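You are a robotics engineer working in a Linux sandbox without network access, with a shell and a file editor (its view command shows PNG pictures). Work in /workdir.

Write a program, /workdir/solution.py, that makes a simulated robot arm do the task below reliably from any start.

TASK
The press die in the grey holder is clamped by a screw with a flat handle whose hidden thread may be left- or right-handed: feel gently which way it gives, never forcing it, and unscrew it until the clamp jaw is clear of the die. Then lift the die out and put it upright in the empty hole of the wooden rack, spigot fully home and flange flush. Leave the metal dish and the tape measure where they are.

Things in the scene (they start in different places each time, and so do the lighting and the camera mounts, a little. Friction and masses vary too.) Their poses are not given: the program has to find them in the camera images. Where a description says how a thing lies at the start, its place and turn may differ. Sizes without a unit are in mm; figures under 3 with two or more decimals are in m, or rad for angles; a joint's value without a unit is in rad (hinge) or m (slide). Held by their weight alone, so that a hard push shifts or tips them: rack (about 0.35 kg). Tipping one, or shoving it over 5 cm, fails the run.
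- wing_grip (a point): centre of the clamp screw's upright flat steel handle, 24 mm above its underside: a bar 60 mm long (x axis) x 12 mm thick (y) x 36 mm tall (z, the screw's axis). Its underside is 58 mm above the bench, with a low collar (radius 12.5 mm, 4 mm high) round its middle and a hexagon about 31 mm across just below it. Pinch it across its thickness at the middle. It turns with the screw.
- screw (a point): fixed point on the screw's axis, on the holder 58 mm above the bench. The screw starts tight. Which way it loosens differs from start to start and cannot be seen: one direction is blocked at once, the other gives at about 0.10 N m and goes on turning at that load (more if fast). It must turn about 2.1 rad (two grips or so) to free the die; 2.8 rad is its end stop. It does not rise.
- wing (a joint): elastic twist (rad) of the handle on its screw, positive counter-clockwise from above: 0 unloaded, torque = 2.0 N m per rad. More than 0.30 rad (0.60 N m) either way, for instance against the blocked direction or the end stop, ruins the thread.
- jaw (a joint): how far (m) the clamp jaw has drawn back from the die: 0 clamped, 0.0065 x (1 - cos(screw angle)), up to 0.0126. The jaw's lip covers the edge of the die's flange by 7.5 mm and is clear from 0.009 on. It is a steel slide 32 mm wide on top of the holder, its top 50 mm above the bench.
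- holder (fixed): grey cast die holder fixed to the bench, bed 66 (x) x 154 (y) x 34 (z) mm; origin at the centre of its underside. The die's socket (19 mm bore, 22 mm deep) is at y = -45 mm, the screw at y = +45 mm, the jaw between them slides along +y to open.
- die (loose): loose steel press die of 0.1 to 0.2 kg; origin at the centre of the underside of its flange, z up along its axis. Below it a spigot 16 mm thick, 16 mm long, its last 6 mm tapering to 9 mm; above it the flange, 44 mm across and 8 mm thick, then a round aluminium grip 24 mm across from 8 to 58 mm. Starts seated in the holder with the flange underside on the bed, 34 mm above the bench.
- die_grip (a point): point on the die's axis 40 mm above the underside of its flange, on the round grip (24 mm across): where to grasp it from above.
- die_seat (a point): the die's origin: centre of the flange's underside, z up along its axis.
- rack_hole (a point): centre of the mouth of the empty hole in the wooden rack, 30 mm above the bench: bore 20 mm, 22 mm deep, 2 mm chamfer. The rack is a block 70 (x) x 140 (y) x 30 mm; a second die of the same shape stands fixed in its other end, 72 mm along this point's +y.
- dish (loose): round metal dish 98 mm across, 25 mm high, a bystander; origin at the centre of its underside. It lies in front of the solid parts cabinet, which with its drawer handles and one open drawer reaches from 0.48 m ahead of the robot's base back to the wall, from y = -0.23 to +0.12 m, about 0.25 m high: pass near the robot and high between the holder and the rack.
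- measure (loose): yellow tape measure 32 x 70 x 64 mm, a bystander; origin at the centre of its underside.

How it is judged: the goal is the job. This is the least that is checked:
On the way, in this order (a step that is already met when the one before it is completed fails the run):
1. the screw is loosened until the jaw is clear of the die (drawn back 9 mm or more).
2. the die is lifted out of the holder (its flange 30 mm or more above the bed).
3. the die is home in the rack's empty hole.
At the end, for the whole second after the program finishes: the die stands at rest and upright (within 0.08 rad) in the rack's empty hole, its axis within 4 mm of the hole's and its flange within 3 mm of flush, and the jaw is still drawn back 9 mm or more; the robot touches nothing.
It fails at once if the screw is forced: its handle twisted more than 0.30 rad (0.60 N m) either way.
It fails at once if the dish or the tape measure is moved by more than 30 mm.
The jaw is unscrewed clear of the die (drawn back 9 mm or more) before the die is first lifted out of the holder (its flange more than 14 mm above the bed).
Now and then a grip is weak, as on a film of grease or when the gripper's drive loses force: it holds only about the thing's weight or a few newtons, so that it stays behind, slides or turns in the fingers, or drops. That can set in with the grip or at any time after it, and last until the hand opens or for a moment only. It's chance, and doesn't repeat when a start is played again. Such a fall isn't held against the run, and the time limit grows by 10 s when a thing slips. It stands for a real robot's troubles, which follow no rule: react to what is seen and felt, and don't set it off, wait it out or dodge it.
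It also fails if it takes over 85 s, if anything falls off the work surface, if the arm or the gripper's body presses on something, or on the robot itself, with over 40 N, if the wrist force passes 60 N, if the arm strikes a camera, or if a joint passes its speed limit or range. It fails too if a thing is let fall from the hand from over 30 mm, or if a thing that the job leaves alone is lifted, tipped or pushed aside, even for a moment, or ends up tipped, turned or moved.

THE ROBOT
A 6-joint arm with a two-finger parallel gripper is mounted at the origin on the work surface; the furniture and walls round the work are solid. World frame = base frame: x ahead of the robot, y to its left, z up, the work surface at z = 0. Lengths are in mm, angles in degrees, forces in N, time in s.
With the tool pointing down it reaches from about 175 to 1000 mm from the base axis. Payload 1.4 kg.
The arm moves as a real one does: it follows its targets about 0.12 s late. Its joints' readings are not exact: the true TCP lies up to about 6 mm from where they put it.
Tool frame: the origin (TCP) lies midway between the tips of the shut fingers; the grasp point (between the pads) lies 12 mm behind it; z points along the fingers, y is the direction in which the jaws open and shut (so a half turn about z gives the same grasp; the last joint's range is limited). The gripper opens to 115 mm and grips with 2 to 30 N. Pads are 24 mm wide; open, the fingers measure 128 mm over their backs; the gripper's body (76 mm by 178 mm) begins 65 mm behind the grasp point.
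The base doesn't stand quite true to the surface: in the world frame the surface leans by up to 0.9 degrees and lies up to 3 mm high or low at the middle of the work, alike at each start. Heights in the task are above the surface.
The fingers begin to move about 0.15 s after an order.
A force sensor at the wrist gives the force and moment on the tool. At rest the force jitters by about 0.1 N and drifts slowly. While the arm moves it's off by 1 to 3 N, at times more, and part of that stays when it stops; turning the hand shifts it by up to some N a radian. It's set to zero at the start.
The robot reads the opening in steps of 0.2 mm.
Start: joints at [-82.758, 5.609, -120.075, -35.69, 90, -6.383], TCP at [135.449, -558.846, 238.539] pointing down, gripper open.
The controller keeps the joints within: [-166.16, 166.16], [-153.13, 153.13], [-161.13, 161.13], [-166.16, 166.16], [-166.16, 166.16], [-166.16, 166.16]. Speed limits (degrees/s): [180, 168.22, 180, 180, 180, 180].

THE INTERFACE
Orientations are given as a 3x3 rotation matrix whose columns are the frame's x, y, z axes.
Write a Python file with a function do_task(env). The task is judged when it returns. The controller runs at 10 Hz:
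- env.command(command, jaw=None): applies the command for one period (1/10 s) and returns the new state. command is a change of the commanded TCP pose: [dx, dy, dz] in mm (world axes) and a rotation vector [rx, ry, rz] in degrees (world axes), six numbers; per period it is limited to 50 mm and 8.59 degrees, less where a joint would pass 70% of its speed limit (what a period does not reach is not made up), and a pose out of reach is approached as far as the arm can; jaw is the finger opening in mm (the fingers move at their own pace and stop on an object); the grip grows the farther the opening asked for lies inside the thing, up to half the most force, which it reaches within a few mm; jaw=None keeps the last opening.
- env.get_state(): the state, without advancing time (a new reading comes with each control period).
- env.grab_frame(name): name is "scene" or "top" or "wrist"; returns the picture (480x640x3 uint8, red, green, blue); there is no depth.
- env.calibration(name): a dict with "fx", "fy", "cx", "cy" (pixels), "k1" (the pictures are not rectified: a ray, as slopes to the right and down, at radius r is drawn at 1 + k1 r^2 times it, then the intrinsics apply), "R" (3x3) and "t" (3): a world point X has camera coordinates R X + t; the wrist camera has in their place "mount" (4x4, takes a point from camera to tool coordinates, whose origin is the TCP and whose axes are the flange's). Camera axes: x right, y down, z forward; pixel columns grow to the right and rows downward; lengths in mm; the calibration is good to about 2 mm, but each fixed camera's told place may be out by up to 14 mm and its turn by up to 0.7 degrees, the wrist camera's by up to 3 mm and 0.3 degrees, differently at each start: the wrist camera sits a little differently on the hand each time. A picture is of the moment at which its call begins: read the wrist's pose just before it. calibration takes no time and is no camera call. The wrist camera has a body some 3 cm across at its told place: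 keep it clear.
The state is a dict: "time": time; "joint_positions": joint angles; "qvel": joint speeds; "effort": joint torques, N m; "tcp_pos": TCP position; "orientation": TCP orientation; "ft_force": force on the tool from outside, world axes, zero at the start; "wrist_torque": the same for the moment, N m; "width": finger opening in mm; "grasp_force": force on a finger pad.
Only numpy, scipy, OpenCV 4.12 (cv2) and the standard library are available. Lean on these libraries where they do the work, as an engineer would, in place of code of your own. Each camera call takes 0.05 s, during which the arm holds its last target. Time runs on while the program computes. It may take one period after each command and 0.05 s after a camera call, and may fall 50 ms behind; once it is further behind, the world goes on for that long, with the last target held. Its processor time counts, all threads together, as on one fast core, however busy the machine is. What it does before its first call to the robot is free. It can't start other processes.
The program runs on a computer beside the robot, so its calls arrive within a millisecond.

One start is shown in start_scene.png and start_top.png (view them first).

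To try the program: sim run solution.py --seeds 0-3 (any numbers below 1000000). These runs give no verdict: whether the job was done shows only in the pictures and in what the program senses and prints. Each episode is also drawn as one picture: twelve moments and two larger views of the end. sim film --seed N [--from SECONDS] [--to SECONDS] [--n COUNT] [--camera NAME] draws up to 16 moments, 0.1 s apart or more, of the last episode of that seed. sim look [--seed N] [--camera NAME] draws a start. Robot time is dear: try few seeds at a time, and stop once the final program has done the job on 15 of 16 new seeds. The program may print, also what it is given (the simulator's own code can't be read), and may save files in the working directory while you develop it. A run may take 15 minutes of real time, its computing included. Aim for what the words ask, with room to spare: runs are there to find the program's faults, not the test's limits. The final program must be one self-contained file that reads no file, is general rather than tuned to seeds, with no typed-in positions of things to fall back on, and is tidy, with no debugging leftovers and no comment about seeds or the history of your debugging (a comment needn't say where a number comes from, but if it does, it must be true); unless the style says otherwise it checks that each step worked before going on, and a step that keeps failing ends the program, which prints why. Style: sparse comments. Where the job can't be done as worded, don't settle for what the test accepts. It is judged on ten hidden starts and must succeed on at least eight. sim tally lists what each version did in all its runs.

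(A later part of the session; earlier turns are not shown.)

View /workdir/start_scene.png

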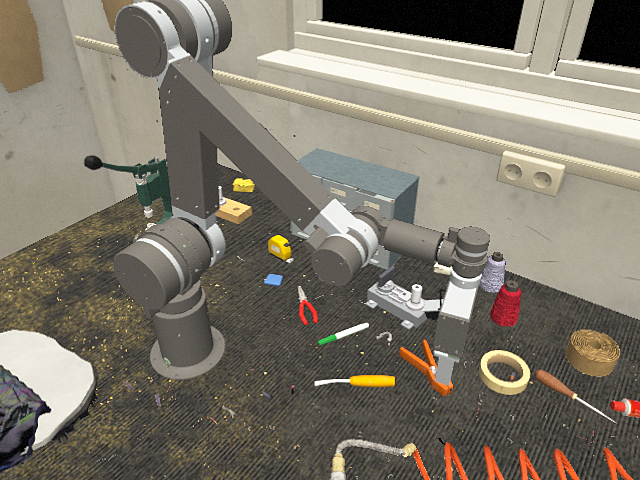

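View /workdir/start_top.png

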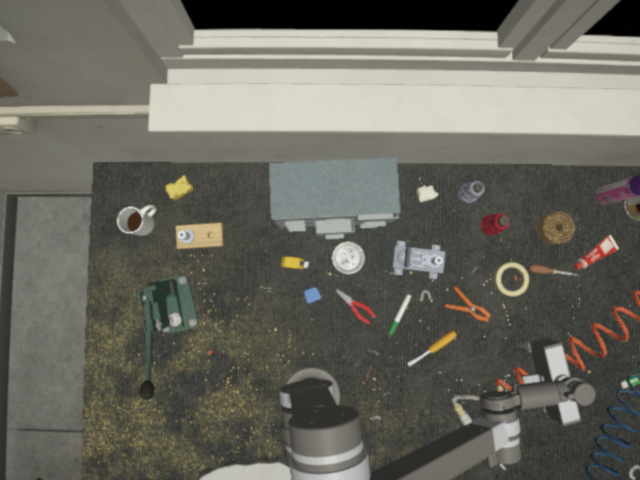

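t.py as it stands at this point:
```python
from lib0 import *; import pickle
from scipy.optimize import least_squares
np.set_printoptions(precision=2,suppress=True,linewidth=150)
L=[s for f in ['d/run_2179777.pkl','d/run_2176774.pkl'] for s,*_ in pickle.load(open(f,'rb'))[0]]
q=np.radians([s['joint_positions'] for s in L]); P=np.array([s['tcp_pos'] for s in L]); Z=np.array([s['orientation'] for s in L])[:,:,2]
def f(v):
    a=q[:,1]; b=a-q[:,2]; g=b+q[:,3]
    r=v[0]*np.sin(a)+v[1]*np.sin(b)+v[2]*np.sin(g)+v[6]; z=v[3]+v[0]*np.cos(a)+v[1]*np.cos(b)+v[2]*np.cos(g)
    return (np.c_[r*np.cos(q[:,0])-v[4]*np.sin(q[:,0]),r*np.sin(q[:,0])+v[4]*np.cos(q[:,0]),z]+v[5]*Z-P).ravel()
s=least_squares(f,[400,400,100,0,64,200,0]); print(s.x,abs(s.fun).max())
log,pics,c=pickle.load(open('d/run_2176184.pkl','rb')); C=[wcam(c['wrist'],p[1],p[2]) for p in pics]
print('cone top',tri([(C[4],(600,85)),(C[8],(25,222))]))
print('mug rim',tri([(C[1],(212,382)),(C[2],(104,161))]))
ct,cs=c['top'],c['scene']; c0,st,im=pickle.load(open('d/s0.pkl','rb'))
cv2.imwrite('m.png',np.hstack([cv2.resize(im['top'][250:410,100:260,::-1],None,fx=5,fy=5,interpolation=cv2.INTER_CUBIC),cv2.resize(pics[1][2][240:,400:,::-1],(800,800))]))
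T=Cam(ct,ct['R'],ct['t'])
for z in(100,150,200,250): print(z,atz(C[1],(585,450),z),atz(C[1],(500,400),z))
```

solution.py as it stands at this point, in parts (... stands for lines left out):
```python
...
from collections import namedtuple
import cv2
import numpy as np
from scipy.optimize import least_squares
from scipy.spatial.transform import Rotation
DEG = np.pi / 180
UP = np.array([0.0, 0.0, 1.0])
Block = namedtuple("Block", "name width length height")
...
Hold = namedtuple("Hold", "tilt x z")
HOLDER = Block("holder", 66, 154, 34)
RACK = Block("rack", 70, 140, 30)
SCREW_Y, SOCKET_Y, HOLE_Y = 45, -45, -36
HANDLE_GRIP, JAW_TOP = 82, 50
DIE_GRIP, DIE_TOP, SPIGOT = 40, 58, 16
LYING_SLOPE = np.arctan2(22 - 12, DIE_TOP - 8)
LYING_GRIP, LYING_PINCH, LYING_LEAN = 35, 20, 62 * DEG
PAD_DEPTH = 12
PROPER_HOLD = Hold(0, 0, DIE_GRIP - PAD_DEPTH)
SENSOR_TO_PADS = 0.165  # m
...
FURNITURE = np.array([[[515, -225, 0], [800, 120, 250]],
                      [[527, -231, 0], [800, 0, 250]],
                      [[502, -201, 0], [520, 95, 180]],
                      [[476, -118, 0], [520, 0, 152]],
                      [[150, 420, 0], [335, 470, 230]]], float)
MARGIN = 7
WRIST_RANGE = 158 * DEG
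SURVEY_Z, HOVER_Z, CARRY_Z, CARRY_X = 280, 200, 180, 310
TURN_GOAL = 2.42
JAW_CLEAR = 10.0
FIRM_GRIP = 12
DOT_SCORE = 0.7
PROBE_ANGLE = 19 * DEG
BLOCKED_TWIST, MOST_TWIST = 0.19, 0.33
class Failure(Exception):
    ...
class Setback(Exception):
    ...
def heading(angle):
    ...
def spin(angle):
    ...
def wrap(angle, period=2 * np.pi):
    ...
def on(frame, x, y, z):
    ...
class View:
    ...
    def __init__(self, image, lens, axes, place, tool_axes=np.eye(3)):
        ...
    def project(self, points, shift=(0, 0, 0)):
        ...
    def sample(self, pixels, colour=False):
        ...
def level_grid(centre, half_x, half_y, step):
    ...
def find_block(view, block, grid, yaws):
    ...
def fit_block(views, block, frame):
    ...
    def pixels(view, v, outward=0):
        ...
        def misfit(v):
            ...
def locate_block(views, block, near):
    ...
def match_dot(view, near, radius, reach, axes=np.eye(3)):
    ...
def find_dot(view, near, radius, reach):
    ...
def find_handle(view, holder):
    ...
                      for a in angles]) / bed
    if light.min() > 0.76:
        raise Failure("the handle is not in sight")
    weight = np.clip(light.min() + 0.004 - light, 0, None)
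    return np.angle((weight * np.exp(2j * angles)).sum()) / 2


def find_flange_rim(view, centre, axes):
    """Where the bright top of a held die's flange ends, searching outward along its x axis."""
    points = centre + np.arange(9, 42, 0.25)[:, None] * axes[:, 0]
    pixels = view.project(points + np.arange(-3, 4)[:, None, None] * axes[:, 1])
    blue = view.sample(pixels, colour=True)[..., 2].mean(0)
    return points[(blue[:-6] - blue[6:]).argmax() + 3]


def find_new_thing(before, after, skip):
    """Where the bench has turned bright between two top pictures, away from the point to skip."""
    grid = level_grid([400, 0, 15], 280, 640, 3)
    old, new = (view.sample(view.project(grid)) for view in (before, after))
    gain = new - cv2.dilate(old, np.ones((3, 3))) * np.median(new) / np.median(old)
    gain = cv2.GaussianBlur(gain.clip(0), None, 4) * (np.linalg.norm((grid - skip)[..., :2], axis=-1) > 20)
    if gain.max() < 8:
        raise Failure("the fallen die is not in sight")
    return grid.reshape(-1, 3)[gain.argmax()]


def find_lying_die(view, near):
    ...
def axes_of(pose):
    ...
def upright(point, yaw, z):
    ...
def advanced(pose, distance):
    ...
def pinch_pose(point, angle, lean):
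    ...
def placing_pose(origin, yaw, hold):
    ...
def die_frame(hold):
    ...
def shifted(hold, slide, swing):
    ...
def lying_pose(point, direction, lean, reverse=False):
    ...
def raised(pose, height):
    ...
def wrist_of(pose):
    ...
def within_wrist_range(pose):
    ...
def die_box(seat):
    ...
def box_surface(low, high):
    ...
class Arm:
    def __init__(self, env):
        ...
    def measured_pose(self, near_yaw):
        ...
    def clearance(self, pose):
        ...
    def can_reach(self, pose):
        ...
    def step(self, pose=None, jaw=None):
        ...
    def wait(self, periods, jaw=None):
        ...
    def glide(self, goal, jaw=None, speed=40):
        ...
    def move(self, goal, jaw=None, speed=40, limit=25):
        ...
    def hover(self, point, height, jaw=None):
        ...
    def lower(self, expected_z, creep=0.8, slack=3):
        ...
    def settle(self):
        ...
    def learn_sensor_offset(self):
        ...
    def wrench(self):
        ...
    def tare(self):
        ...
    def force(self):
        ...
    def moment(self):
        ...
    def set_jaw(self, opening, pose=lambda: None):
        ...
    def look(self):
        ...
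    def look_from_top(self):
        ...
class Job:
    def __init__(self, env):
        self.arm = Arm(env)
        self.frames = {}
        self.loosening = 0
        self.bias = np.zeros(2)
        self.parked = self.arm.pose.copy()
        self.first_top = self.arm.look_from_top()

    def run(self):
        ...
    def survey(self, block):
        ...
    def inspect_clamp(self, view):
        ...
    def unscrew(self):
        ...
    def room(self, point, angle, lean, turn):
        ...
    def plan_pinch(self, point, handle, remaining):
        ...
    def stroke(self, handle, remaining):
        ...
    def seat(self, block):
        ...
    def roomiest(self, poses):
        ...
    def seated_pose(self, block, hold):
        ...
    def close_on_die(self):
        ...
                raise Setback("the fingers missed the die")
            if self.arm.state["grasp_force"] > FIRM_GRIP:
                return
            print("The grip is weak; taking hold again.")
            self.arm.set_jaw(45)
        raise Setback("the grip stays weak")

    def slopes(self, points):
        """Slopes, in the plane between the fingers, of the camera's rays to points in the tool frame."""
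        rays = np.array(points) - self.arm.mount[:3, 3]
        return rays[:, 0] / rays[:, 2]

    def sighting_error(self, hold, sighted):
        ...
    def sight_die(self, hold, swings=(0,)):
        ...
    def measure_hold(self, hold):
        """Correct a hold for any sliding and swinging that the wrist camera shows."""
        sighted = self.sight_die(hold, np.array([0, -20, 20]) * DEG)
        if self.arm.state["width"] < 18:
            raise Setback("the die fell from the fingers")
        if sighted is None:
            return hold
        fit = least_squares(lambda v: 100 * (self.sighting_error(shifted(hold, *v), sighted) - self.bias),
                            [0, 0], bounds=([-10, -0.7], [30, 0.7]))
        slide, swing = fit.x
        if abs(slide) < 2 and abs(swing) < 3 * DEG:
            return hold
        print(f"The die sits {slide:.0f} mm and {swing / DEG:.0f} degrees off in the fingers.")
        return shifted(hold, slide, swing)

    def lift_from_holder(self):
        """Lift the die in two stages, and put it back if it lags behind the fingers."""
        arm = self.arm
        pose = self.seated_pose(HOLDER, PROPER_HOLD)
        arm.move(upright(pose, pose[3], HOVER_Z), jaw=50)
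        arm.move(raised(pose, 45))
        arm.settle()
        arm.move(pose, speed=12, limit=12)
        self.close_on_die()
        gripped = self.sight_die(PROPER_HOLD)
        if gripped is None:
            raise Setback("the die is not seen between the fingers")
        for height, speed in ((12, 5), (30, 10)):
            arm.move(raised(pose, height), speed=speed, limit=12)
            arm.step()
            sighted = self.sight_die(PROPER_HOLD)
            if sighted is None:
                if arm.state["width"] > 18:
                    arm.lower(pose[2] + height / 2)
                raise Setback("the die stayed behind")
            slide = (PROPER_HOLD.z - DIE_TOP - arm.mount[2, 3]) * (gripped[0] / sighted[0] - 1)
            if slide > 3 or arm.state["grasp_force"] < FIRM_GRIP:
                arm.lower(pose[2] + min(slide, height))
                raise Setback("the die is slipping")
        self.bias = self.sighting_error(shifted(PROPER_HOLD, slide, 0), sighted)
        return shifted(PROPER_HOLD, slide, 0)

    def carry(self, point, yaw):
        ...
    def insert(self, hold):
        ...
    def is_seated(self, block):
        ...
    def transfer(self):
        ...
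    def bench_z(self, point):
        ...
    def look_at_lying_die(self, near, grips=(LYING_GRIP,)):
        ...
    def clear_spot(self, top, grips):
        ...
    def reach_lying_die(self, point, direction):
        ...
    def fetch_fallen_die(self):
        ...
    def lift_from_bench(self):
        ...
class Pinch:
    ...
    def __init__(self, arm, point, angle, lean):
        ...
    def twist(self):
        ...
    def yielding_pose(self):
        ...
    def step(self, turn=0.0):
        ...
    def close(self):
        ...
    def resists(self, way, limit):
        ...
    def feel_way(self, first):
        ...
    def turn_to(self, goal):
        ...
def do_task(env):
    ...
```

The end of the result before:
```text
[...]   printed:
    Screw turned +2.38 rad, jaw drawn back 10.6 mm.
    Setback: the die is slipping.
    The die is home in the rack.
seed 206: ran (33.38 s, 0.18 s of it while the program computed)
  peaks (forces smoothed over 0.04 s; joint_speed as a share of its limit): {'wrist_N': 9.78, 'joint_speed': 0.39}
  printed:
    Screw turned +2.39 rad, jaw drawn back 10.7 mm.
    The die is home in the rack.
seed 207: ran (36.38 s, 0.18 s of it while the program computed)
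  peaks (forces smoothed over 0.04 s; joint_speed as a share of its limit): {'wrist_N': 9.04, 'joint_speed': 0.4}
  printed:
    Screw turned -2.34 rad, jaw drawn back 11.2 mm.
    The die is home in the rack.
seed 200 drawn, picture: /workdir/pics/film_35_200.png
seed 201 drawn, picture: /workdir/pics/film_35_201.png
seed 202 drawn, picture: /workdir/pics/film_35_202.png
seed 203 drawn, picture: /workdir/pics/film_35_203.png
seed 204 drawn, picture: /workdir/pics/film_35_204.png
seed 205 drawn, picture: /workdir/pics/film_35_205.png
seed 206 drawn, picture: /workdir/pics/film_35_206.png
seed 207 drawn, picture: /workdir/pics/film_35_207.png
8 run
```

```bash
cd /workdir; sim run solution.py --seeds 208-215; sim tally | tail -5
```

```text
seed 208: ran (39.61 s, 0.16 s of it while the program computed)
  peaks (forces smoothed over 0.04 s; joint_speed as a share of its limit): {'wrist_N': 15.88, 'joint_speed': 0.43}
  printed:
    Screw turned -2.33 rad, jaw drawn back 11.1 mm.
    The die sits -10 mm and -16 degrees off in the fingers.
    The die stopped short of home; looking at the rack again.
    The die sits -10 mm and -0 degrees off in the fingers.
    Stopped: the hand ran into something.
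seed 209: ran (35.27 s, 0.17 s of it while the program computed)
  peaks (forces smoothed over 0.04 s; joint_speed as a share of its limit): {'wrist_N': 8.06, 'joint_speed': 0.36}
  printed:
    Screw turned -2.33 rad, jaw drawn back 11.2 mm.
    The die is home in the rack.
seed 210: ran (51.19 s, 0.24 s of it while the program computed)
  peaks (forces smoothed over 0.04 s; joint_speed as a share of its limit): {'wrist_N': 8.89, 'joint_speed': 0.41}
  printed:
    Screw turned -0.46 rad, jaw drawn back 0.1 mm.
    Screw turned -2.31 rad, jaw drawn back 10.9 mm.
    Setback: the die fell from the fingers.
    The die is home in the rack.
seed 211: ran (38.97 s, 0.17 s of it while the program computed)
  peaks (forces smoothed over 0.04 s; joint_speed as a share of its limit): {'wrist_N': 9.48, 'joint_speed': 0.4}
  printed:
    Screw turned -2.34 rad, jaw drawn back 11.3 mm.
    The die is home in the rack.
seed 212: ran (44.82 s, 0.17 s of it while the program computed)
  peaks (forces smoothed over 0.04 s; joint_speed as a share of its limit): {'wrist_N': 7.86, 'joint_speed': 0.39}
  printed:
    Screw turned +2.03 rad, jaw drawn back 9.3 mm.
    Screw turned +2.37 rad, jaw drawn back 11.3 mm.
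    The die is home in the rack.
seed 213: ran (46.73 s, 0.38 s of it while the program computed)
  peaks (forces smoothed over 0.04 s; joint_speed as a share of its limit): {'wrist_N': 8.89, 'joint_speed': 0.37}
  printed:
    Screw turned +1.85 rad, jaw drawn back 7.8 mm.
    Screw turned +2.37 rad, jaw drawn back 11.1 mm.
    The die is home in the rack.
seed 214: ran (33.77 s, 0.17 s of it while the program computed)
  peaks (forces smoothed over 0.04 s; joint_speed as a share of its limit): {'wrist_N': 5.31, 'joint_speed': 0.4}
  printed:
    Screw turned +2.39 rad, jaw drawn back 10.8 mm.
    The die is home in the rack.
seed 215: ran (34.47 s, 0.17 s of it while the program computed)
  peaks (forces smoothed over 0.04 s; joint_speed as a share of its limit): {'wrist_N': 6.31, 'joint_speed': 0.4}
  printed:
    Screw turned +2.39 rad, jaw drawn back 11.0 mm.
    The die is home in the rack.
seed 208 drawn, picture: /workdir/pics/film_43_208.png
seed 209 drawn, picture: /workdir/pics/film_43_209.png
seed 210 drawn, picture: /workdir/pics/film_43_210.png
seed 211 drawn, picture: /workdir/pics/film_43_211.png
seed 212 drawn, picture: /workdir/pics/film_43_212.png
seed 213 drawn, picture: /workdir/pics/film_43_213.png
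seed 214 drawn, picture: /workdir/pics/film_43_214.png
seed 215 drawn, picture: /workdir/pics/film_43_215.png
8 run
version 11, dev.py: 1 runs, on seeds 8; peak wrist force 21 N, highest fall 110 mm, largest shift of a thing to be left alone 0 mm
version 12, dev.py: 1 runs, on seeds 20; peak wrist force 10 N, highest fall 101 mm, largest shift of a thing to be left alone 2 mm
version 13, dev.py: 1 runs, on seeds 8; peak wrist force 21 N, highest fall 110 mm, largest shift of a thing to be left alone 0 mm
version 14, dev.py: 1 runs, on seeds 20; peak wrist force 17 N, highest fall 101 mm, largest shift of a thing to be left alone 2 mm
version 15, solution.py as it stands: 16 runs, on seeds 200-215; peak wrist force 16 N, highest fall 7 mm, largest shift of a thing to be left alone 0 mm
```

```bash
cd /workdir; sim film --seed 208 --from 25 --to 39.6 --n 16 --camera wrist; sim film --seed 210 --from 40 --to 51 --n 16 --camera wrist
```

```text
picture: /workdir/pics/part_9_208.png
picture: /workdir/pics/part_10_210.png
```

View /workdir/pics/part_9_208.png

View /workdir/pics/part_10_210.png

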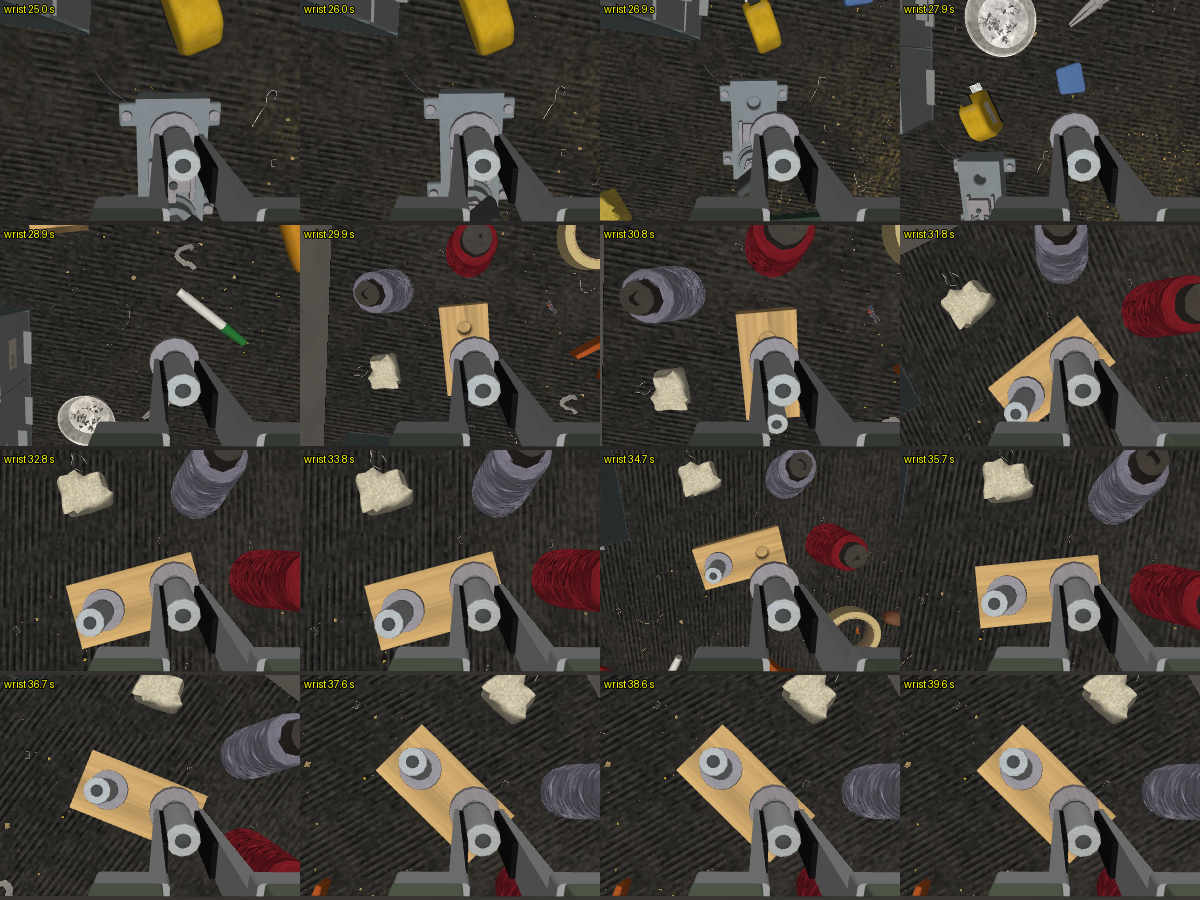

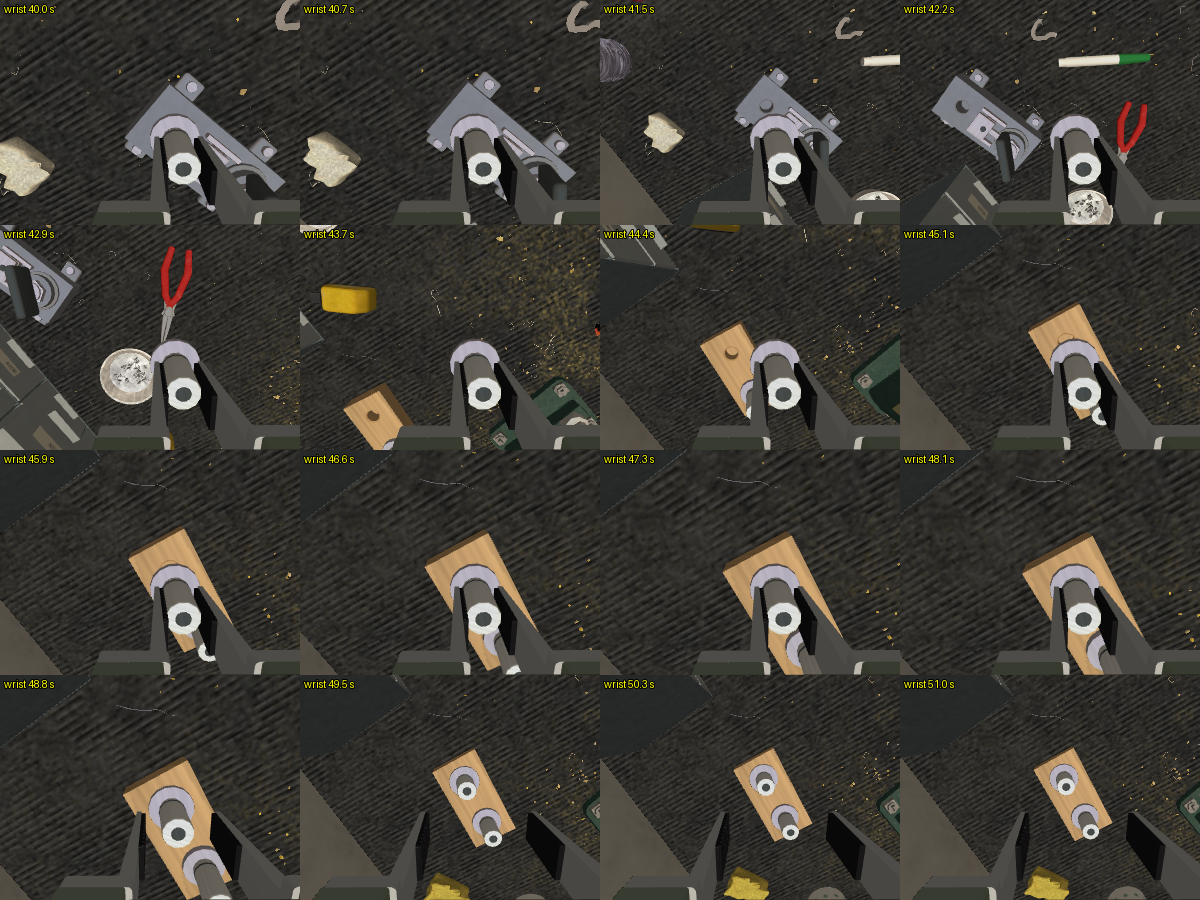

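```bash
cd /workdir; python3 - <<'E'
s=open('solution.py').read()
def rep(a,b):
    global s
    assert s.count(a)==1,a
    s=s.replace(a,b)
def between(a,b): return s[s.index(a):s.index(b)]
rep(between("def find_flange_rim","def find_new_thing"),'''def find_flange_rim(view, centre, axes):
    """Where the bright top of a held die's flange first gives way to its dark side, along its x axis."""
    radii = np.arange(12, 42, 0.25)
    points = centre + radii[:, None] * axes[:, 0]
    pixels = view.project(points + np.arange(-3, 4)[:, None, None] * axes[:, 1])
    blue = view.sample(pixels, colour=True)[..., 2].mean(0)
    peak = blue[radii < 21].argmax()
    return points[peak + (blue[peak:] < 0.8 * blue[peak]).argmax()]


''')
rep('''        if sighted is None:
            return hold
        fit = least_squares(lambda v: 100 * (self.sighting_error(shifted(hold, *v), sighted) - self.bias),
                            [0, 0], bounds=([-10, -0.7], [30, 0.7]))
        slide, swing = fit.x
        if abs(slide) < 2 and abs(swing) < 3 * DEG:
            return hold
''','''        if sighted is None:
            return hold

        def misfit(shift):
            return 100 * (self.sighting_error(shifted(hold, *shift), sighted) - self.bias)

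        fit = least_squares(misfit, [0, 0], bounds=([-8, -0.7], [30, 0.7]))
        slide, swing = fit.x
        unmoved = abs(misfit([0, 0])[0]) < 0.4 or (abs(slide) < 2 and abs(swing) < 3 * DEG)
        if unmoved or fit.active_mask.any():
            return hold
''')
open('solution.py','w').write(s)
E
cat > t.py <<'E'
from solution import *; import pickle,glob,os
np.set_printoptions(precision=2,suppress=True,linewidth=200)
for f in sorted(glob.glob('d/run_*.pkl'),key=os.path.getmtime):
    log,pics,c=pickle.load(open(f,'rb')); out=[]
    for n,st,im in pics:
        if n!='wrist' or not 22<st['width']<25: continue
        class E:
            def calibration(s,n): return c[n]
            def get_state(s): return st
            def grab_frame(s,n): return im
        j=Job(E()); lean=st['orientation'][2][2]>-.95
        h=Hold(.686,24,13) if lean else PROPER_HOLD
        g=j.sight_die(h,np.array([0,-20,20])*DEG)
        out.append(('L' if lean else '')+('None' if g is None else str(100*j.sighting_error(h,g))))
    if out: print(f[2:],*out)
E
python3 t.py; sim film --seed 210 --from 31 --to 37 --n 16 --camera wrist
```

View /workdir/pics/part_11_210.png

```text
run_2176184.pkl [-1.76 -1.67] [-1.76 -1.67] [-1.8  -1.78]
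run_2179777.pkl [ 0.72 -6.96] [ 0.72 -6.96] [ 0.72 -6.96] [ 0.83 -0.38]
run_45787.pkl [1.03 0.47] [1.03 0.47] [1.03 0.47] [3.03 1.04]
run_60609.pkl [ 0.23 -0.53] [ 0.23 -0.53] [ 0.23 -0.53] [ 0.23 -0.53]
run_10893.pkl [1.43 0.04] [1.43 0.04] [1.43 0.04] [1.43 0.04]
run_12410.pkl [-1.16 -1.24] [-1.16 -1.24] [-1.16 -1.24] [-1.16 -1.38]
run_57022.pkl [-0.37 -0.53] [-0.37 -0.53] [-0.37 -0.53] [-0.37 -0.67]
run_24827.pkl [ 0.43 -0.24] [ 0.43 -0.24] [ 0.43 -0.24] [ 0.43 -0.38]
run_43896.pkl [-2.56 -2.1 ] [-2.56 -2.1 ] [-2.56 -2.1 ] [-2.36 -2.24]
run_61340.pkl [1.03 0.47] [1.03 0.47] [1.03 0.47]
run_40450.pkl [ 0.72 -6.96] [5.62 1.61] [ 0.26 -6.96] [ 0.26 -6.96] [ 0.26 -6.96] None None None
run_38044.pkl [-0.57 -0.81] [-0.57 -0.67] [-0.57 -0.81]
run_17408.pkl [-0.76 -0.95] [4.62 1.04] [-0.17 -0.53] [-0.17 -0.53] [-0.17 -0.38] [ 0.03 -0.53]
run_56702.pkl [-1.16 -1.24] [-1.16 -1.24] [-1.16 -1.24] LNone
run_35008.pkl [-0.57 -0.67] [-0.57 -0.67] [-0.57 -0.67]
run_2397.pkl [ 0.72 -6.96] [ 0.72 -6.96] [ 0.72 -6.96]
run_36789.pkl [-0.57 -0.67] [-0.57 -0.67] [-0.57 -0.67] LNone None LNone
run_37859.pkl [ 0.72 -6.96] [5.42 1.47] [ 0.49 -6.96] [ 0.49 -6.96] [ 0.49 -6.96] LNone
picture: /workdir/pics/part_11_210.png
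```

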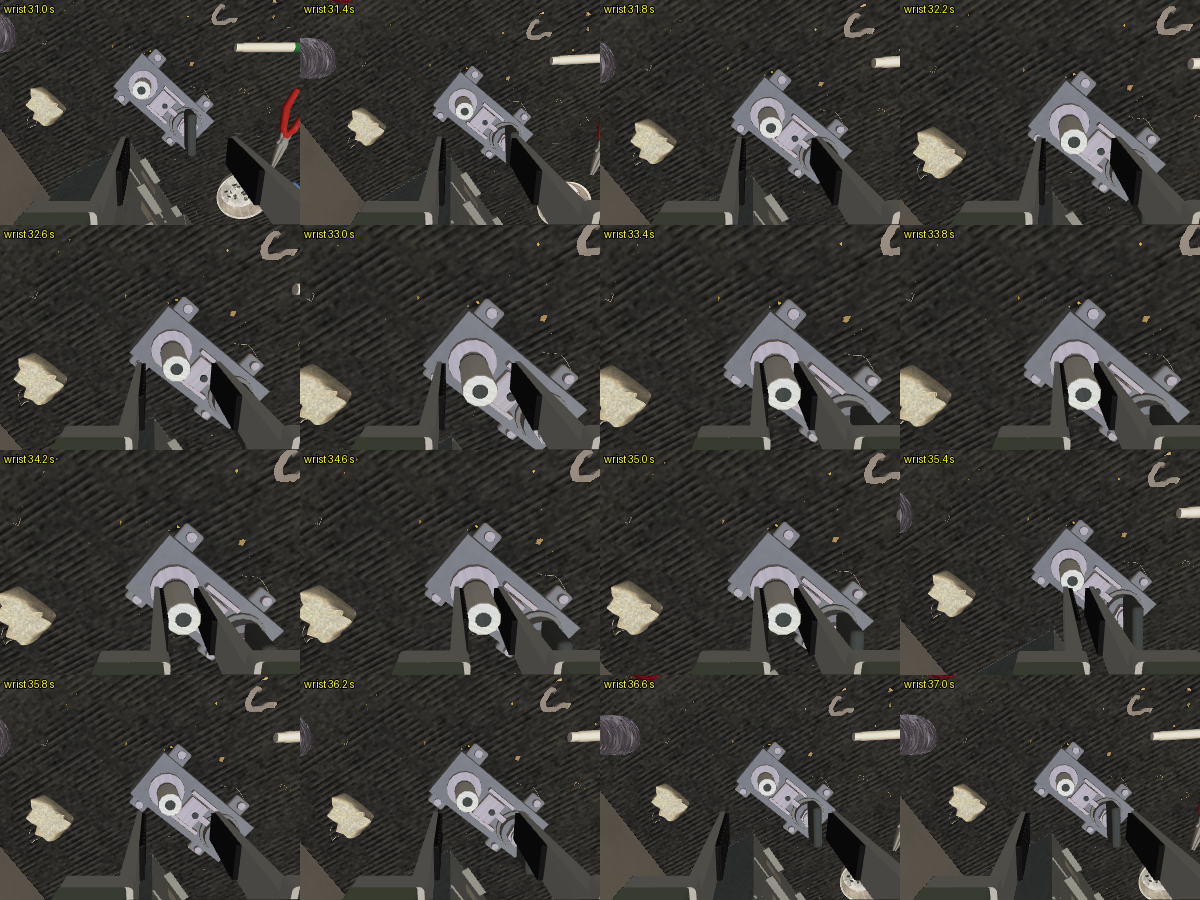

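```bash
cd /workdir; sed -i 's/Hold(.686,24,13)/Hold(.686,19.1,17.5)/' t.py; cat > t2.py <<'E'
from solution import *; import pickle
np.set_printoptions(linewidth=250)
T=[]
for f in ['d/run_2179777.pkl','d/run_2176184.pkl','d/run_37859.pkl','d/run_56702.pkl']:
    log,pics,c=pickle.load(open(f,'rb'))
    P=[p for p in pics if p[0]=='wrist' and 22<p[1]['width']<25]
    for n,st,im in (P[0],P[-1]):
        class E:
            def calibration(s,n): return c[n]
            def get_state(s): return st
            def grab_frame(s,n): return im
        a=Arm(E()); v=a.look(); h=Hold(.686,19.1,17.5) if st['orientation'][2][2]>-.95 else PROPER_HOLD
        o,ax=die_frame(shifted(h,5,0)); o=st['tcp_pos']+v.tool_axes@o; ax=v.tool_axes@ax
        pts=o-8*ax[:,2]+np.arange(10,38,1.)[:,None]*ax[:,0]
        print(f[6:],v.sample(v.project(pts[None]),True)[0,:,2]); T.append(cv2.resize(im[200:470,290:470,::-1],None,fx=1.3,fy=1.3))
cv2.imwrite('m.png',np.hstack(T))
E
python3 t2.py
```

View /workdir/m.png

```text
2179777.pkl [231 236 238 238 236 234 235 236 235 237 221 175 179 189 187 186 188 187 186 185 187 184 184 186 184 185 186 186]
2179777.pkl [236 243 245 244 242 241 241 241 241 241 188 129 151 177 170 163 160 159 160 160 162 164 164 165 165 163 164 162]
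2176184.pkl [254 254 253 253 253 253 253 252 183 167 234 241 242 241 242 242 241 241 240 240 238 238 238 238 239 239 239 239]
2176184.pkl [227 226 226 224 225 224 224 221 137 121 159 166 167 173 178 182 183 182 179 173 166 162 163 161 163 166 169 168]
37859.pkl [231 236 239 239 237 234 235 235 235 237 219 173 179 188 188 188 187 188 187 185 187 184 184 186 182 186 185 186]
37859.pkl [251 251 249 230 163 145 147 146 146 148 148 147 144 129  93  92  95  94  93 101 139 104  79  83  94 135 160 157]
56702.pkl [245 245 246 246 246 246 247 247 239 160 171 221 222 223 224 224 225 225 223 225 224 225 228 227 228 227 227 227]
56702.pkl [232 233 232 200 153 145 142 139 139 137 139 134 127  95  75  68  69  69  71  69  69  73 152 178 177 176 172 172]
```

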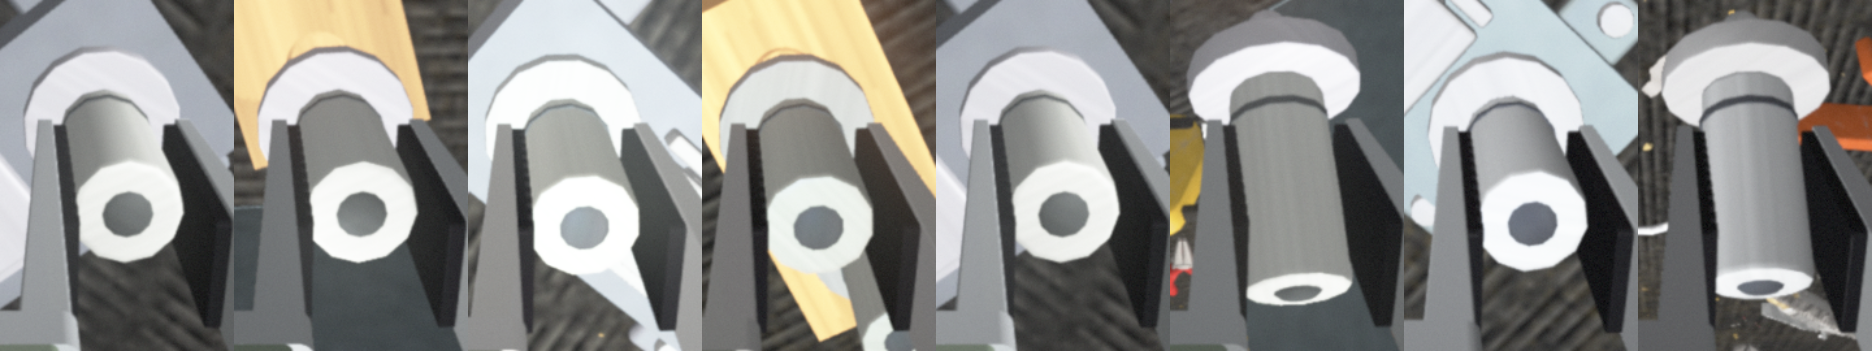

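```bash
cd /workdir; python3 - <<'E'
s=open('solution.py').read()
def rep(a,b):
    global s
    assert s.count(a)==1,a
    s=s.replace(a,b)
def between(a,b): return s[s.index(a):s.index(b)]
rep(between("def find_flange_rim","def find_new_thing"),'''def rim_contrast(view, origin, axes):
    """How much brighter than its side a held die's flange top is, along most of the rim in sight."""
    arc = np.array([heading(angle) for angle in np.arange(-50, 51, 10) * DEG])
    points = np.array([20 * arc - 8 * UP, 22 * arc - 4 * UP]) @ axes.T + origin
    top, side = view.sample(view.project(points), colour=True)[..., 2].astype(float)
    return np.percentile(top - side, 25)


''')
rep(between("    def slopes(self","    def lift_from_holder"),'''    def top_slope(self, hold):
        """Slope, in the plane between the fingers, of the camera's ray to the held die's top."""
        origin, axes = die_frame(hold)
        ray = origin - DIE_TOP * axes[:, 2] - self.arm.mount[:3, 3]
        return ray[0] / ray[2]

    def sight_top(self, view, hold, swings=(0,)):
        """That slope as the picture shows it, or None if the dot on the die's top is not seen."""
        tcp, tool = np.array(self.arm.state["tcp_pos"]), view.tool_axes
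        frames = [die_frame(shifted(hold, 5, swing)) for swing in swings]
        score, dot = max((match_dot(view, tcp + tool @ (origin - DIE_TOP * axes[:, 2]), 5, 12, tool @ axes)
                          for origin, axes in frames), key=lambda match: match[0])
        ray = (dot - view.place) @ tool
        return ray[0] / ray[2] if score > DOT_SCORE else None

    def measure_hold(self, hold):
        """If the die's top has moved, find the slide and swing that also fit its flange's rim."""
        view = self.arm.look()
        if self.arm.state["width"] < 18:
            raise Setback("the die fell from the fingers")
        sighted = self.sight_top(view, hold, np.array([0, -20, 20]) * DEG)
        if sighted is None or abs(sighted - self.bias - self.top_slope(hold)) < 0.006:
            return hold
        tcp, tool = np.array(self.arm.state["tcp_pos"]), view.tool_axes
        offset = [self.bias * (hold.z - DIE_TOP - self.arm.mount[2, 3]), 0, 0]
        slides = np.arange(-6, 31, 3)
        fits = []
        for swing in np.arange(-40, 41) * DEG:
            gaps = np.array([self.top_slope(shifted(hold, slide, swing)) for slide in slides]) + self.bias - sighted
            if gaps[0] < 0 < gaps[-1]:
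                slide = np.interp(0, gaps, slides)
                origin, axes = die_frame(shifted(hold, slide, swing))
                fits.append((rim_contrast(view, tcp + tool @ (origin + offset), tool @ axes), slide, swing))
        best = max((fit[0] for fit in fits), default=0)
        if best < 15:
            return hold
        _, slide, swing = np.median([fit for fit in fits if fit[0] > 0.85 * best], axis=0)
        print(f"The die sits {slide:.0f} mm and {swing / DEG:.0f} degrees off in the fingers.")
        return shifted(hold, slide, swing)

''')
rep("gripped = self.sight_die(PROPER_HOLD)","gripped = self.sight_top(arm.look(), PROPER_HOLD)")
rep("sighted = self.sight_die(PROPER_HOLD)","sighted = self.sight_top(arm.look(), PROPER_HOLD)")
rep("(gripped[0] / sighted[0] - 1)","(gripped / sighted - 1)")
rep("self.bias = self.sighting_error(shifted(PROPER_HOLD, slide, 0), sighted)","self.bias = gripped - self.top_slope(PROPER_HOLD)")
rep("self.bias = np.zeros(2)","self.bias = 0.0")
open('solution.py','w').write(s)
E
cat > t.py <<'E'
from solution import *; import pickle,glob,os,time
for f in sorted(glob.glob('d/run_*.pkl'),key=os.path.getmtime):
    log,pics,c=pickle.load(open(f,'rb')); bias=None; late=False
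    for n,st,im in pics:
        if n=='top' and st['time']>1: late=True
        if n!='wrist' or not 22<st['width']<25: continue
        class E:
            def calibration(s,n): return c[n]
            def get_state(s): return st
            def grab_frame(s,n): return im
        j=Job(E()); h=Hold(.686,19.1,17.5) if late else PROPER_HOLD
        if bias is None: bias=j.sight_top(j.arm.look(),h)-j.top_slope(h)
        j.bias=bias; t=time.time(); print(f[6:],'%.1f'%st['time'],'L' if late else '',end=' ')
        if j.measure_hold(h) is h:
            print('same; with a wrong prior (-5 mm, 12 deg):',end=' ')
            w=shifted(h,-5,12*DEG)
            if j.measure_hold(w) is w: print('NO FIT')
print(time.time()-t)
E
python3 t.py
```

```text
2176184.pkl 23.7  same; with a wrong prior (-5 mm, 12 deg): NO FIT
2176184.pkl 24.7  same; with a wrong prior (-5 mm, 12 deg): NO FIT
2176184.pkl 29.6  same; with a wrong prior (-5 mm, 12 deg): NO FIT
2179777.pkl 34.2  same; with a wrong prior (-5 mm, 12 deg): The die sits 5 mm and -13 degrees off in the fingers.
2179777.pkl 35.0  same; with a wrong prior (-5 mm, 12 deg): The die sits 5 mm and -13 degrees off in the fingers.
2179777.pkl 35.6  same; with a wrong prior (-5 mm, 12 deg): The die sits 5 mm and -13 degrees off in the fingers.
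2179777.pkl 41.4  same; with a wrong prior (-5 mm, 12 deg): The die sits 4 mm and -14 degrees off in the fingers.
45787.pkl 23.5  same; with a wrong prior (-5 mm, 12 deg): The die sits 5 mm and -13 degrees off in the fingers.
45787.pkl 24.3  same; with a wrong prior (-5 mm, 12 deg): The die sits 5 mm and -13 degrees off in the fingers.
45787.pkl 24.9  same; with a wrong prior (-5 mm, 12 deg): The die sits 5 mm and -13 degrees off in the fingers.
45787.pkl 29.7  The die sits 4 mm and -1 degrees off in the fingers.
60609.pkl 24.2  same; with a wrong prior (-5 mm, 12 deg): The die sits 4 mm and -14 degrees off in the fingers.
60609.pkl 25.0  same; with a wrong prior (-5 mm, 12 deg): The die sits 4 mm and -14 degrees off in the fingers.
60609.pkl 25.6  same; with a wrong prior (-5 mm, 12 deg): The die sits 4 mm and -14 degrees off in the fingers.
60609.pkl 30.7  same; with a wrong prior (-5 mm, 12 deg): The die sits 4 mm and -14 degrees off in the fingers.
10893.pkl 33.6  same; with a wrong prior (-5 mm, 12 deg): The die sits 4 mm and -15 degrees off in the fingers.
10893.pkl 34.3  same; with a wrong prior (-5 mm, 12 deg): The die sits 4 mm and -15 degrees off in the fingers.
10893.pkl 35.0  same; with a wrong prior (-5 mm, 12 deg): The die sits 4 mm and -15 degrees off in the fingers.
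10893.pkl 39.9  same; with a wrong prior (-5 mm, 12 deg): The die sits 4 mm and -15 degrees off in the fingers.
12410.pkl 32.3  same; with a wrong prior (-5 mm, 12 deg): The die sits 4 mm and -14 degrees off in the fingers.
12410.pkl 33.0  same; with a wrong prior (-5 mm, 12 deg): The die sits 4 mm and -14 degrees off in the fingers.
12410.pkl 33.7  same; with a wrong prior (-5 mm, 12 deg): The die sits 4 mm and -14 degrees off in the fingers.
12410.pkl 38.2  same; with a wrong prior (-5 mm, 12 deg): The die sits 4 mm and -14 degrees off in the fingers.
57022.pkl 23.0  same; with a wrong prior (-5 mm, 12 deg): The die sits 5 mm and -13 degrees off in the fingers.
57022.pkl 23.8  same; with a wrong prior (-5 mm, 12 deg): The die sits 5 mm and -13 degrees off in the fingers.
57022.pkl 24.4  same; with a wrong prior (-5 mm, 12 deg): The die sits 5 mm and -13 degrees off in the fingers.
57022.pkl 28.9  same; with a wrong prior (-5 mm, 12 deg): The die sits 5 mm and -13 degrees off in the fingers.
24827.pkl 32.2  same; with a wrong prior (-5 mm, 12 deg): The die sits 4 mm and -14 degrees off in the fingers.
24827.pkl 32.9  same; with a wrong prior (-5 mm, 12 deg): The die sits 4 mm and -14 degrees off in the fingers.
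24827.pkl 33.6  same; with a wrong prior (-5 mm, 12 deg): The die sits 4 mm and -14 degrees off in the fingers.
24827.pkl 38.0  same; with a wrong prior (-5 mm, 12 deg): The die sits 5 mm and -14 degrees off in the fingers.
43896.pkl 24.3  same; with a wrong prior (-5 mm, 12 deg): The die sits 4 mm and -14 degrees off in the fingers.
43896.pkl 25.1  same; with a wrong prior (-5 mm, 12 deg): The die sits 4 mm and -14 degrees off in the fingers.
43896.pkl 25.7  same; with a wrong prior (-5 mm, 12 deg): The die sits 4 mm and -14 degrees off in the fingers.
43896.pkl 30.2  same; with a wrong prior (-5 mm, 12 deg): The die sits 4 mm and -14 degrees off in the fingers.
61340.pkl 23.4  same; with a wrong prior (-5 mm, 12 deg): The die sits 5 mm and -13 degrees off in the fingers.
61340.pkl 24.2  same; with a wrong prior (-5 mm, 12 deg): The die sits 5 mm and -13 degrees off in the fingers.
61340.pkl 24.8  same; with a wrong prior (-5 mm, 12 deg): The die sits 5 mm and -13 degrees off in the fingers.
40450.pkl 34.7  same; with a wrong prior (-5 mm, 12 deg): The die sits 5 mm and -13 degrees off in the fingers.
40450.pkl 35.4  The die sits 12 mm and -1 degrees off in the fingers.
40450.pkl 41.1  same; with a wrong prior (-5 mm, 12 deg): The die sits 4 mm and -14 degrees off in the fingers.
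40450.pkl 41.9  same; with a wrong prior (-5 mm, 12 deg): The die sits 4 mm and -13 degrees off in the fingers.
40450.pkl 42.5  same; with a wrong prior (-5 mm, 12 deg): The die sits 4 mm and -13 degrees off in the fingers.
40450.pkl 78.3 L same; with a wrong prior (-5 mm, 12 deg): The die sits -5 mm and -40 degrees off in the fingers.
40450.pkl 82.9 L same; with a wrong prior (-5 mm, 12 deg): The die sits -5 mm and -40 degrees off in the fingers.
40450.pkl 87.6 L same; with a wrong prior (-5 mm, 12 deg): The die sits -5 mm and -40 degrees off in the fingers.
38044.pkl 22.1  same; with a wrong prior (-5 mm, 12 deg): The die sits 5 mm and -13 degrees off in the fingers.
38044.pkl 22.9  same; with a wrong prior (-5 mm, 12 deg): The die sits 5 mm and -13 degrees off in the fingers.
38044.pkl 23.5  same; with a wrong prior (-5 mm, 12 deg): The die sits 5 mm and -13 degrees off in the fingers.
17408.pkl 29.4  same; with a wrong prior (-5 mm, 12 deg): The die sits 5 mm and -13 degrees off in the fingers.
17408.pkl 30.1  The die sits 13 mm and -1 degrees off in the fingers.
17408.pkl 35.7  same; with a wrong prior (-5 mm, 12 deg): The die sits 6 mm and -13 degrees off in the fingers.
17408.pkl 36.5  same; with a wrong prior (-5 mm, 12 deg): The die sits 6 mm and -13 degrees off in the fingers.
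17408.pkl 37.1  same; with a wrong prior (-5 mm, 12 deg): The die sits 6 mm and -13 degrees off in the fingers.
17408.pkl 41.9  The die sits 1 mm and -0 degrees off in the fingers.
56702.pkl 32.3  same; with a wrong prior (-5 mm, 12 deg): The die sits 4 mm and -14 degrees off in the fingers.
56702.pkl 33.1  same; with a wrong prior (-5 mm, 12 deg): The die sits 4 mm and -14 degrees off in the fingers.
56702.pkl 33.7  same; with a wrong prior (-5 mm, 12 deg): The die sits 4 mm and -14 degrees off in the fingers.
56702.pkl 74.9 L same; with a wrong prior (-5 mm, 12 deg): The die sits 6 mm and -13 degrees off in the fingers.
35008.pkl 22.1  same; with a wrong prior (-5 mm, 12 deg): The die sits 5 mm and -13 degrees off in the fingers.
35008.pkl 22.9  same; with a wrong prior (-5 mm, 12 deg): The die sits 5 mm and -13 degrees off in the fingers.
35008.pkl 23.5  same; with a wrong prior (-5 mm, 12 deg): The die sits 5 mm and -13 degrees off in the fingers.
2397.pkl 34.7  same; with a wrong prior (-5 mm, 12 deg): The die sits 5 mm and -13 degrees off in the fingers.
2397.pkl 35.4  same; with a wrong prior (-5 mm, 12 deg): The die sits 5 mm and -13 degrees off in the fingers.
2397.pkl 36.1  same; with a wrong prior (-5 mm, 12 deg): The die sits 5 mm and -13 degrees off in the fingers.
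36789.pkl 22.1  same; with a wrong prior (-5 mm, 12 deg): The die sits 5 mm and -13 degrees off in the fingers.
36789.pkl 22.9  same; with a wrong prior (-5 mm, 12 deg): The die sits 5 mm and -13 degrees off in the fingers.
36789.pkl 23.5  same; with a wrong prior (-5 mm, 12 deg): The die sits 5 mm and -13 degrees off in the fingers.
36789.pkl 65.3 L same; with a wrong prior (-5 mm, 12 deg): The die sits 6 mm and -13 degrees off in the fingers.
36789.pkl 69.2 L same; with a wrong prior (-5 mm, 12 deg): The die sits 7 mm and -6 degrees off in the fingers.
36789.pkl 70.6 L same; with a wrong prior (-5 mm, 12 deg): The die sits 6 mm and -14 degrees off in the fingers.
37859.pkl 34.3  same; with a wrong prior (-5 mm, 12 deg): The die sits 5 mm and -13 degrees off in the fingers.
37859.pkl 35.0  The die sits 11 mm and -1 degrees off in the fingers.
37859.pkl 40.7  same; with a wrong prior (-5 mm, 12 deg): The die sits 4 mm and -13 degrees off in the fingers.
37859.pkl 41.5  same; with a wrong prior (-5 mm, 12 deg): The die sits 4 mm and -13 degrees off in the fingers.
37859.pkl 42.1  same; with a wrong prior (-5 mm, 12 deg): The die sits 4 mm and -13 degrees off in the fingers.
37859.pkl 76.3 L same; with a wrong prior (-5 mm, 12 deg): The die sits 3 mm and -6 degrees off in the fingers.
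0.08078861236572266
```

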